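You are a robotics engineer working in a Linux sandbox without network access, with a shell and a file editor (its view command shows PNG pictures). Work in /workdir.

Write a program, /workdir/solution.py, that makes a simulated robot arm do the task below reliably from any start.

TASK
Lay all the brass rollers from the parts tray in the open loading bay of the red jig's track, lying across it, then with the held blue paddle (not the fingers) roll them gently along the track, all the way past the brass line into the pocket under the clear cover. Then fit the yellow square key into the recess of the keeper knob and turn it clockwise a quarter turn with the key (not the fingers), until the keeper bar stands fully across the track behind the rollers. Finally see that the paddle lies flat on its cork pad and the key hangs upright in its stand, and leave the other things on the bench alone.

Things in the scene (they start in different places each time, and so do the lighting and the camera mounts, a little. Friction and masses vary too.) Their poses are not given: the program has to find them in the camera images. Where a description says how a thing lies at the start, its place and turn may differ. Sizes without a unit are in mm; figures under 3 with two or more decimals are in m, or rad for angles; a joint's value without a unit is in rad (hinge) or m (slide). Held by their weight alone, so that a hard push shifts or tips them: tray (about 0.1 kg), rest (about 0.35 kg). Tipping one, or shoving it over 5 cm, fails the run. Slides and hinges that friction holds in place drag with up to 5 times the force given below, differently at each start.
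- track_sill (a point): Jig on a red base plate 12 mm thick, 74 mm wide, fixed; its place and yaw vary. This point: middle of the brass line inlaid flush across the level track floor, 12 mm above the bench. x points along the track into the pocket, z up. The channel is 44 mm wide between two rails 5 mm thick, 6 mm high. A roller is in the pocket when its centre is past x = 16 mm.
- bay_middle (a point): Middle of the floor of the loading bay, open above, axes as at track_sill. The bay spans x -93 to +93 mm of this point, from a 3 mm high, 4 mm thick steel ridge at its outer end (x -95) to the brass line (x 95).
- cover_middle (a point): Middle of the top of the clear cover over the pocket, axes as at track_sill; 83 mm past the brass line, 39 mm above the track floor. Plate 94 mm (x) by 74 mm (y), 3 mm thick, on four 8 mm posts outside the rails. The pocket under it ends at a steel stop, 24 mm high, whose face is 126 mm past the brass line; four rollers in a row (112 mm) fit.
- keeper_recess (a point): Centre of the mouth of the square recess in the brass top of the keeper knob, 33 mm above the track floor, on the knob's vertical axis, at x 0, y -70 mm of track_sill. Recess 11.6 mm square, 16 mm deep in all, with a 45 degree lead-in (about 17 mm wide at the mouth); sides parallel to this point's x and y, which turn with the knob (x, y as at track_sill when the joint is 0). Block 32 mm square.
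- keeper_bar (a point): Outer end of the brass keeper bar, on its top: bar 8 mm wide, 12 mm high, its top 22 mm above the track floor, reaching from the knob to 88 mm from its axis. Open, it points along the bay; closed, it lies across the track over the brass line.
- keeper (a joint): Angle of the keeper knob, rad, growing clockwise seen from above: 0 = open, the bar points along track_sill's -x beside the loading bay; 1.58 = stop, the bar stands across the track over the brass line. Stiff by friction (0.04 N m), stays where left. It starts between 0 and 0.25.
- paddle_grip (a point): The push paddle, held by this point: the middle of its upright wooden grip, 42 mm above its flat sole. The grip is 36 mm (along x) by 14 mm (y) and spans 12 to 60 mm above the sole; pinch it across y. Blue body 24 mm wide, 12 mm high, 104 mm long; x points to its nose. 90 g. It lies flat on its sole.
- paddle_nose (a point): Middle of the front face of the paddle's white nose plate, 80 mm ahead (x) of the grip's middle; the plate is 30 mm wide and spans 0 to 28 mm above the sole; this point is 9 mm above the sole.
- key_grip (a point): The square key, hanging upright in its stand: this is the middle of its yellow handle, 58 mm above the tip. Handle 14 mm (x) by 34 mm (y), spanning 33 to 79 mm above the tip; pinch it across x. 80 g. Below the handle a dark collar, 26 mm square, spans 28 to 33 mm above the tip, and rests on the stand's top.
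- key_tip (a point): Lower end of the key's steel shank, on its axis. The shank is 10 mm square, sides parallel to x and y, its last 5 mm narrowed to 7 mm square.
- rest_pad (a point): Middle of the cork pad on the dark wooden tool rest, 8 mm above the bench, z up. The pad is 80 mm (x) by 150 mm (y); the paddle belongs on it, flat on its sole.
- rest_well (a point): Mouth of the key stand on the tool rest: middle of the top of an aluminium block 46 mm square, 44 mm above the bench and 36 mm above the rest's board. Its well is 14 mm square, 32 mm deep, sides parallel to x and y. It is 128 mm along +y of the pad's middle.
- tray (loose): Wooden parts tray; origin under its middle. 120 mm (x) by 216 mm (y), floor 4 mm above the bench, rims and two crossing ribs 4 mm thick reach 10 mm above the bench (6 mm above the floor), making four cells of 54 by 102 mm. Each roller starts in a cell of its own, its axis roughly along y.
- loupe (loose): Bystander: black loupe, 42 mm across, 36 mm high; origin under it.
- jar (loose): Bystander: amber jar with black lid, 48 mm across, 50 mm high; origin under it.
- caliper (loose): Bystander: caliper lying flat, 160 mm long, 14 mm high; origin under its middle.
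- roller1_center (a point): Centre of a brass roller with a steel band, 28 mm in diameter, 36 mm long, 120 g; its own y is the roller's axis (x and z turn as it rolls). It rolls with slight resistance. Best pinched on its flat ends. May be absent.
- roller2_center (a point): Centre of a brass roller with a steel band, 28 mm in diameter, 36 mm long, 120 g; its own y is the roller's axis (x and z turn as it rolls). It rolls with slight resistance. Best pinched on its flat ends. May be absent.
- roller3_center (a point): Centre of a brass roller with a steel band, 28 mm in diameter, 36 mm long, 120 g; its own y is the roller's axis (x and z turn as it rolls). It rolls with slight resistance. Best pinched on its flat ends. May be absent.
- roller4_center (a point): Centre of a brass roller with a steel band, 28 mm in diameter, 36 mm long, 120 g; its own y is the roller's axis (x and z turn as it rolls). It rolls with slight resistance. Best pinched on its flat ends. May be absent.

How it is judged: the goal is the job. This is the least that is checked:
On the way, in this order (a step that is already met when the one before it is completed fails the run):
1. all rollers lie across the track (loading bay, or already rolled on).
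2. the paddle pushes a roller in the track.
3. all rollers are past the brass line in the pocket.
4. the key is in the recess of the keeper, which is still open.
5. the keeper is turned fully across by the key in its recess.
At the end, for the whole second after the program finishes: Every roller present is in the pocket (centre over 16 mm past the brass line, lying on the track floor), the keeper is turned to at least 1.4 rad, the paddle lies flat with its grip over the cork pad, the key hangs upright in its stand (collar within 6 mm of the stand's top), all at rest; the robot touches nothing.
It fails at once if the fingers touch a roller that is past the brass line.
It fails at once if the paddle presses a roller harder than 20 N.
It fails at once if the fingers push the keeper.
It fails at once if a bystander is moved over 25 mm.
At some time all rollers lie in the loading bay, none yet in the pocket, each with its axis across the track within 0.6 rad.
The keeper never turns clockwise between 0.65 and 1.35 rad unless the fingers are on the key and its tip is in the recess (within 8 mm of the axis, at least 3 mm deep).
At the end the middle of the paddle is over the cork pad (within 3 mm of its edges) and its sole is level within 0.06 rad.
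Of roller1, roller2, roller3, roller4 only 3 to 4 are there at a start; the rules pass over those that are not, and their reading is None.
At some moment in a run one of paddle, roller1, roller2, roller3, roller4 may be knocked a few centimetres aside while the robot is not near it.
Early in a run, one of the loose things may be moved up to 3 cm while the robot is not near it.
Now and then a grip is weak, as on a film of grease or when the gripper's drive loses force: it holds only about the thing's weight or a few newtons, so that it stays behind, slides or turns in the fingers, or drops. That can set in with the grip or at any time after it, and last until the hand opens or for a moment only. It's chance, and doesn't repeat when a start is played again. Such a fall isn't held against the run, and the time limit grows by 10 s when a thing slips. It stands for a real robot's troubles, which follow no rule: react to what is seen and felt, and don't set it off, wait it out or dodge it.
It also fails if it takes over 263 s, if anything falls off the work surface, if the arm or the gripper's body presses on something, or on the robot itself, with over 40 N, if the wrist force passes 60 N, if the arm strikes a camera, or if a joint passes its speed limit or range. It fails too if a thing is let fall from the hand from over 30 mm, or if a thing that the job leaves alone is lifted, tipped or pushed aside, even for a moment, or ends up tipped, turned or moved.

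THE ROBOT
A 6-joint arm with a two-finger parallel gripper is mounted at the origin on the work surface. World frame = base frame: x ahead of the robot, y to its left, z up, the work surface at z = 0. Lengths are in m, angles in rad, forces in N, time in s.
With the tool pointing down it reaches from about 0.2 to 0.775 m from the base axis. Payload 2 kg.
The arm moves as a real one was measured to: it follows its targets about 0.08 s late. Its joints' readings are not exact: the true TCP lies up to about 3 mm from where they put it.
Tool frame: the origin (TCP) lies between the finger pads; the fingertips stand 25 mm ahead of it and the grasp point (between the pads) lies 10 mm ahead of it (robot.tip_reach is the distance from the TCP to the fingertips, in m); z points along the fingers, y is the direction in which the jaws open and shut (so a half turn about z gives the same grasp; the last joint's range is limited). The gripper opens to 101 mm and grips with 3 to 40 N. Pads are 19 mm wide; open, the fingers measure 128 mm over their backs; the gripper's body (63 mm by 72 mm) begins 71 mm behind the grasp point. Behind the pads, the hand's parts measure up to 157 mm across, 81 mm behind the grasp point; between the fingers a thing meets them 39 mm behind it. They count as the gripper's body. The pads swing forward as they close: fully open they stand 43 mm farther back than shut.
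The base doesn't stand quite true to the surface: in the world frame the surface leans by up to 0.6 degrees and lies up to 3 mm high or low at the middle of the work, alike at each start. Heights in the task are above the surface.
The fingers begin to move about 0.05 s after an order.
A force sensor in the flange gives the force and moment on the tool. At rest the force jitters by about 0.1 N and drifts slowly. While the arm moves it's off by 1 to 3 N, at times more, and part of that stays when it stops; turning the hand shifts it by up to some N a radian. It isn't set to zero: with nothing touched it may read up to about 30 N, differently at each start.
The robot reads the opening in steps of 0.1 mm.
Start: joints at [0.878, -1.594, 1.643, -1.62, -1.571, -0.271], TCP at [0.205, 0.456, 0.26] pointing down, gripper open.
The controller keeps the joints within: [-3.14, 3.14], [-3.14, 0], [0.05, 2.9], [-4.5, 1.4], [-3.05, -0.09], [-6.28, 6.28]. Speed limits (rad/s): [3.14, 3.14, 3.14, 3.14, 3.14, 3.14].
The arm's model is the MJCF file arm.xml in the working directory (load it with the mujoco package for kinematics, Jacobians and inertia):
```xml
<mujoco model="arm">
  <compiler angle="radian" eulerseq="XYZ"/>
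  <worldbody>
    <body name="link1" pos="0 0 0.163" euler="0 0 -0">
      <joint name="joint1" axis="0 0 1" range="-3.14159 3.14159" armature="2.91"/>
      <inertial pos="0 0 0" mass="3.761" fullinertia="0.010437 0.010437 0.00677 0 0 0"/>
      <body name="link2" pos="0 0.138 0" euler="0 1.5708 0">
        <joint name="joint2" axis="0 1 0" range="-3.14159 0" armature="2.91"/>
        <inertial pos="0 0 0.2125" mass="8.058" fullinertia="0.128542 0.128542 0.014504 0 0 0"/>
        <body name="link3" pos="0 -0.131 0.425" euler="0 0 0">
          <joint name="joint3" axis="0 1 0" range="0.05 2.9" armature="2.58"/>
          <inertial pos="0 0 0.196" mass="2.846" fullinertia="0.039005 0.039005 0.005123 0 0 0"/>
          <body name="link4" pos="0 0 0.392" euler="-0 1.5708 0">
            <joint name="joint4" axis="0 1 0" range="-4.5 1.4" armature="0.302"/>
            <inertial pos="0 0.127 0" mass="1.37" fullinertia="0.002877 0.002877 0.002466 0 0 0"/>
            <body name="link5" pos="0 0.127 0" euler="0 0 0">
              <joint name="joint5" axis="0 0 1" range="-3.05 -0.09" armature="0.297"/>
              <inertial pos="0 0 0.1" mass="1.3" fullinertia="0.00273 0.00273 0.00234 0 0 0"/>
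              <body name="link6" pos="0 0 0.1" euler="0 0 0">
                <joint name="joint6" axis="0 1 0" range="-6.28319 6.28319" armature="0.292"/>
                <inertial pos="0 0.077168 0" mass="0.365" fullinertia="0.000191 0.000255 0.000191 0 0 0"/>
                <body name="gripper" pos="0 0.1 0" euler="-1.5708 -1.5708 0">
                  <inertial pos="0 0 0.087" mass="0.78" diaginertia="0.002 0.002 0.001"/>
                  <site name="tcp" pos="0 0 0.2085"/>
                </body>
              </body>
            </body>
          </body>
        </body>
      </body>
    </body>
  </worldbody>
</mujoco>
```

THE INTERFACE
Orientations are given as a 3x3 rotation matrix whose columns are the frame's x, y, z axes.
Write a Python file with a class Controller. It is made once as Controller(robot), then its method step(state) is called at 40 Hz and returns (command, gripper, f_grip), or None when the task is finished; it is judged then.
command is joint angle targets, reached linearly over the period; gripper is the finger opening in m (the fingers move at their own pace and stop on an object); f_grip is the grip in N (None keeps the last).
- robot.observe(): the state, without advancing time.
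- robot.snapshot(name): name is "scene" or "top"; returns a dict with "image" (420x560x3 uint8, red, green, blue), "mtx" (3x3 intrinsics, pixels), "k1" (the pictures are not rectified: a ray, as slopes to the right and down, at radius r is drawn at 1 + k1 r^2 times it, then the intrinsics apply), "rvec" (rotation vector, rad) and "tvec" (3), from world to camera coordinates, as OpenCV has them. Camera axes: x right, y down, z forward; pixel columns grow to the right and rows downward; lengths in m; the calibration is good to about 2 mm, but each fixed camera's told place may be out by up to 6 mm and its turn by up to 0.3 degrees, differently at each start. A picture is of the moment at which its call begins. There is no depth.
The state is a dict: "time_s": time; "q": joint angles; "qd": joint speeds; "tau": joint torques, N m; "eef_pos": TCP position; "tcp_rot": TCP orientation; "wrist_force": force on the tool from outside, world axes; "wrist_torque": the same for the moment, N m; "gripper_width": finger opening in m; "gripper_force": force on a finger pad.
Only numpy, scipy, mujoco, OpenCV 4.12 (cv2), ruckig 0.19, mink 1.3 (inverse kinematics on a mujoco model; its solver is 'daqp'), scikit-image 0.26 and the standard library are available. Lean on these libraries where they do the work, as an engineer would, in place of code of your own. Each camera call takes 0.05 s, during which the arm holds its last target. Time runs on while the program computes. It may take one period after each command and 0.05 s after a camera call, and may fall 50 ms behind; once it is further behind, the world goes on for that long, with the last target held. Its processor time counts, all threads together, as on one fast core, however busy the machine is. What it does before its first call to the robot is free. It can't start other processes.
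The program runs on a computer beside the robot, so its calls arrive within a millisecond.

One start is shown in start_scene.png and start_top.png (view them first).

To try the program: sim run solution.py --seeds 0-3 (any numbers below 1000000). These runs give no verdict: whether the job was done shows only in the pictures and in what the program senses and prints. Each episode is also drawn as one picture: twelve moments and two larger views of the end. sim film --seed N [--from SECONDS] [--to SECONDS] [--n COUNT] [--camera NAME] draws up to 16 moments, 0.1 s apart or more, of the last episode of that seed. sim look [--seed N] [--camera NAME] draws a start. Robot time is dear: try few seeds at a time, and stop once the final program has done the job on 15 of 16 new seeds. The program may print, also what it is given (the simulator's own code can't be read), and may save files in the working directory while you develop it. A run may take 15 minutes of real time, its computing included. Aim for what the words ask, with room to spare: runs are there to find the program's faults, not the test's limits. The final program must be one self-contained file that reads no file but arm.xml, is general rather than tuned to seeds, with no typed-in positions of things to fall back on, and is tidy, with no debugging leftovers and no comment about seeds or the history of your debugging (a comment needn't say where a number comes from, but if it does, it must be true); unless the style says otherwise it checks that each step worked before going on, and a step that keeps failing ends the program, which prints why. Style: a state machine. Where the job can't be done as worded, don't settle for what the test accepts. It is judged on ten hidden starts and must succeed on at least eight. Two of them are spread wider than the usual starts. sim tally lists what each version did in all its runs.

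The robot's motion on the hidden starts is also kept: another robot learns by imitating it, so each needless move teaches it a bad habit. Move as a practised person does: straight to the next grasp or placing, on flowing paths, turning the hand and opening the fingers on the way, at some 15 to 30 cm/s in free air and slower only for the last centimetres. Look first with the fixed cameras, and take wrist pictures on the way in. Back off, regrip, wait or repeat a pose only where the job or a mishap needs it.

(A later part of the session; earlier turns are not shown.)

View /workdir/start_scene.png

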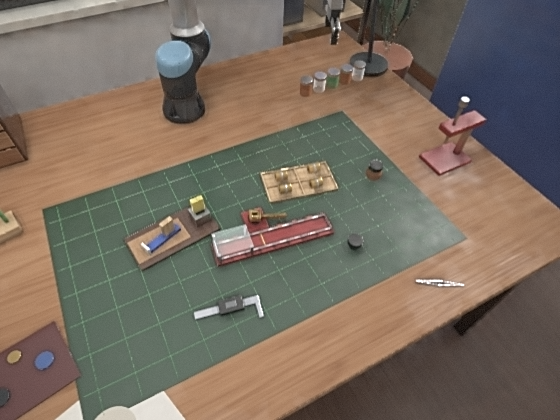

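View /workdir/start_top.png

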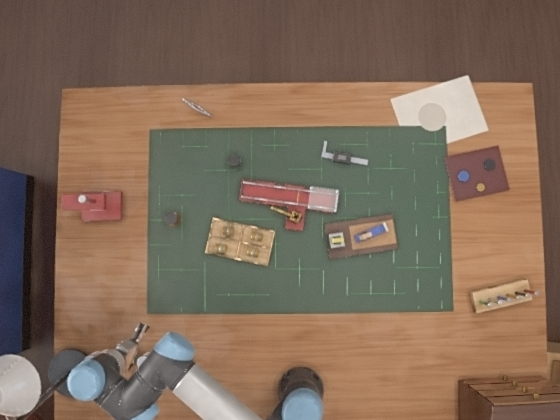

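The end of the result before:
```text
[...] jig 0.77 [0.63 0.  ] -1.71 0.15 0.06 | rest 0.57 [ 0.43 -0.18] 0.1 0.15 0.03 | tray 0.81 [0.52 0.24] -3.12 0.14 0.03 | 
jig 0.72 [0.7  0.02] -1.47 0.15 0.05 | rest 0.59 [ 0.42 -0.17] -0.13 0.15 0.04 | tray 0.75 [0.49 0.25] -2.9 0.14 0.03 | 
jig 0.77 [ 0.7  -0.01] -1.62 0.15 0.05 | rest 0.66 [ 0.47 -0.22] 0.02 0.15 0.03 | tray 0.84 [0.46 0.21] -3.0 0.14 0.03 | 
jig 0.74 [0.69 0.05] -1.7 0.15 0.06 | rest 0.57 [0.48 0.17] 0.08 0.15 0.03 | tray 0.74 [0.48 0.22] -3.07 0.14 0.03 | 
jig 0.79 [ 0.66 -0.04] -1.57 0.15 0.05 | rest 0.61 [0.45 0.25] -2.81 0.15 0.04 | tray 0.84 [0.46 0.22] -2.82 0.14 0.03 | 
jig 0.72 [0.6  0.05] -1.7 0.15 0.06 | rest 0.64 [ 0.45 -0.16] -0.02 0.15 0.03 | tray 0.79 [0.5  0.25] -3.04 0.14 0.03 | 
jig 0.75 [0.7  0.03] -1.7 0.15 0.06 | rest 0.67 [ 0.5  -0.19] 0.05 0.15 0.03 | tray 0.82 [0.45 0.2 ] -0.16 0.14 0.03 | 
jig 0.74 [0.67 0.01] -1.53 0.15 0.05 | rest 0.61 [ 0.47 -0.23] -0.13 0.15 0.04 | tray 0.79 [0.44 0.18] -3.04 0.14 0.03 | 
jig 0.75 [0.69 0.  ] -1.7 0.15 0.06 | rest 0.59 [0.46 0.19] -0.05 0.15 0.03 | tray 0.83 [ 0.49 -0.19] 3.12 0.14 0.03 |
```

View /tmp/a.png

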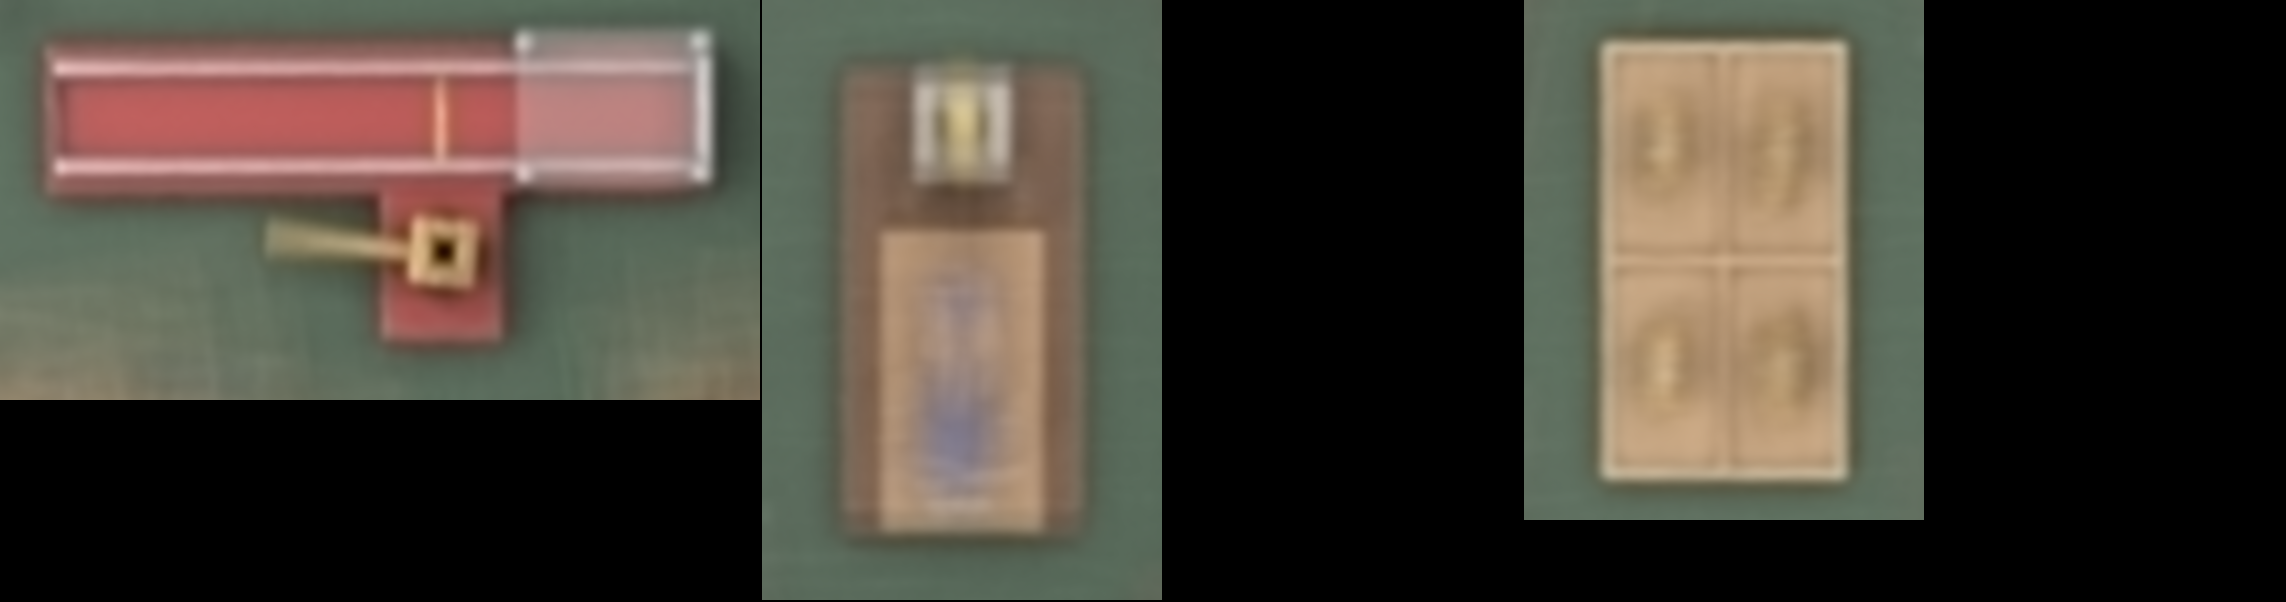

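```bash
cd /workdir; export OMP_NUM_THREADS=1 OPENBLAS_NUM_THREADS=1; cat > dev/t2.py <<'E'
from util import *; from vis import *
from t1 import finder,find,KEEP,TRAY
def jig(p=np.zeros(6)):
    a,b,c,e,f,g=np.array([-197,135,30,-111,2,-192])+p[:6]
    return Shape(box(a,b,-37,37,-12,0,RED),box(-c,c,e,-37,-12,0,RED,-1),box(-f,f,-22,22,-.1,0,BRASS,1),box(-192,-188,-22,22,0,3,STEEL,2),
      box(g,126,22,27,0,6,STEEL,3),box(g,126,-27,-22,0,6,STEEL,3),box(126,134,-27,27,0,24,STEEL,4))
def rest(p=np.zeros(3)):
    a,b,c=np.array([60,-77,157])+p[:3]
    return Shape(box(-a,a,b,c,-8,-1,WALNUT),box(-40,40,-75,75,-1,0,CORK,1),box(-23,23,105,151,0,36,GREY,2))
def paddle(p=np.zeros(2)):
    a,b=np.array([-27,76])+p
    return Shape(box(a,b,-12,12,-42,-30,BLUE,3),box(b,80,-15,15,-42,-14,WHITE,4),box(-18,18,-7,7,-30,18,WOOD,4))
KEY=Shape(box(-13,13,-13,13,-30,-25,DARK,3),box(-7,7,-17,17,-25,21,YELLOW,4))
if __name__=='__main__':
    D=caps();kp=lambda a:pose(0,-.07,0,-a);I=np.eye(4)
    init=pickle.load(open('data/init.pkl','rb'))
    R=rest();P=paddle();kT=pose(0,.128,.066)
    F=finder([(R,I),(KEY,kT),(Shape(box(-16,16,-50,50,0,1,(130,120,150),3)),I)]);FP=finder([(P,pose(-.027,0,0))],.004)
    out={k:[] for k in 'jrp'};ims=[]
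    for d,o in zip(D,init):
        vs={n:View(Camera(d[n][0]),d[n][0]['image']) for n in ('top','scene')}
        s,T=find(vs['top'],F,.008);s2,TP=find(vs['top'],FP,.03,.004);TP=TP@pose(-.027,0,.02);print(round(s,2),T[:2,3],round(heading(T),2),round(s2,2),TP[:2,3],round(heading(TP),2))
        o['rest']=T;o['paddle']=TP
        for n,v in vs.items():
            m=lambda p:[(jig(p[4:] if len(p)>4 else np.zeros(6)),nudged(o['jig'],*p[:3])),(KEEP,nudged(o['jig'],*p[:3])@kp(.12+p[3])),(Shape(box(36,130,-37,37,38.9,39,PINK,2)),nudged(o['jig'],*p[:3]))]
            p,c=fit([v],m,[.0015,.0015,.012,.02],(3,3,1.5,1.5,0,0))
            p,c=fit([v],m,[.0015,.0015,.012,.02]+[1.5]*6,(0,)*5,np.r_[p,np.zeros(6)]);out['j'].append(p[3:])
            if len(ims)<18: ims.append(overlay(v.camera,d[n][0]['image'],m(p)))
            m=lambda p:[(rest(p[6:9]),nudged(T,*p[:3])),(KEY,nudged(T,*p[:3])@kT),(paddle(p[9:]),nudged(nudged(TP,p[0],p[1]),*p[3:6]))]
            p,c=fit([v],lambda p:m(np.r_[p,np.zeros(5)]),[.0015,.0015,.012,.0015,.0015,.03],(3,3,1.5,1.5,0,0))
            p,c=fit([v],m,[.0015,.0015,.012,.0015,.0015,.03]+[1.5]*5,(0,)*5,np.r_[p,np.zeros(5)]);out['r'].append(p[6:])
            if len(ims)<18: ims.append(overlay(v.camera,d[n][0]['image'],m(p)))
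    for k in 'jr':
        a=np.array(out[k])
        for i in (0,1): print(k,i,np.median(a[i::2],0),a[i::2].std(0))
    print(np.array(out['j'])[:,0].reshape(-1,2).T)
    pickle.dump(init,open('data/init2.pkl','wb'))
    grid(ims[:12],4,'/tmp/a.png')
E
python dev/t2.py
```

View /tmp/a.png

```text
0.66 [0.49 0.2 ] 0.0 0.62 [0.48 0.22] -1.57
0.78 [0.5  0.14] -0.17 0.65 [0.5  0.16] -1.75
0.67 [0.44 0.2 ] 0.0 0.64 [0.44 0.23] -1.57
0.68 [0.44 0.11] 0.0 0.66 [0.43 0.13] -1.75
0.77 [0.43 0.11] 0.0 0.66 [0.44 0.14] -1.75
0.63 [ 0.48 -0.25] -0.17 0.55 [ 0.48 -0.23] -1.92
0.65 [0.43 0.21] 0.0 0.65 [0.42 0.23] -1.57
0.65 [ 0.48 -0.24] 0.17 0.61 [ 0.47 -0.22] -1.4
0.66 [ 0.42 -0.24] -0.17 0.59 [ 0.43 -0.22] -1.92
0.78 [ 0.5  -0.29] -0.17 0.54 [ 0.51 -0.26] -1.92
0.66 [0.51 0.18] -0.17 0.63 [0.52 0.22] -1.75
0.71 [0.52 0.16] 0.0 0.57 [0.52 0.18] -1.75
0.69 [ 0.52 -0.27] 0.0 0.62 [ 0.51 -0.25] -1.57
0.62 [0.54 0.22] 0.0 0.61 [0.55 0.24] -1.75
0.68 [0.48 0.16] 0.0 0.62 [0.5  0.18] -1.75
0.7 [ 0.44 -0.19] 0.17 0.65 [ 0.44 -0.17] -1.57
0.65 [ 0.43 -0.17] 0.0 0.63 [ 0.42 -0.14] -1.4
0.63 [ 0.48 -0.22] 0.17 0.57 [ 0.48 -0.2 ] -1.4
0.65 [ 0.5  -0.21] 0.17 0.63 [ 0.5  -0.19] -1.57
0.67 [ 0.48 -0.28] 0.0 0.6 [ 0.47 -0.26] -1.57
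0.71 [ 0.45 -0.16] 0.0 0.64 [ 0.43 -0.13] -1.4
0.73 [ 0.5  -0.19] 0.0 0.57 [ 0.51 -0.17] -1.57
0.72 [ 0.47 -0.24] -0.17 0.58 [ 0.46 -0.22] -1.57
0.69 [0.47 0.19] 0.0 0.61 [0.48 0.21] -1.57
j 0 [-0.02  1.45 -7.68 -0.9   0.49  1.6  -1.32] [0.06 0.67 3.18 0.95 2.6  1.96 1.55]
j 1 [-0.06  1.92 -0.35 -0.62 -0.73 -0.85  1.01] [0.08 1.73 3.28 0.56 0.85 2.09 2.62]
r 0 [-0.88 -1.13 -1.25 -3.54 -2.24] [0.63 1.37 1.95 1.46 2.55]
r 1 [ 0.25  0.17  0.24 -3.29 -2.69] [1.41 1.69 0.97 0.85 1.47]
[[-0.09 -0.02 -0.   -0.06 -0.05  0.07 -0.07 -0.02 -0.11 -0.04  0.06  0.04 -0.06  0.05  0.05 -0.02  0.07  0.02  0.07 -0.06 -0.08 -0.11  0.04 -0.  ]
 [-0.23 -0.04 -0.01 -0.07 -0.08  0.04 -0.09 -0.03 -0.25 -0.07  0.05 -0.06 -0.07  0.04 -0.1  -0.03  0.06 -0.12  0.06 -0.06 -0.07 -0.13  0.01 -0.01]]
```

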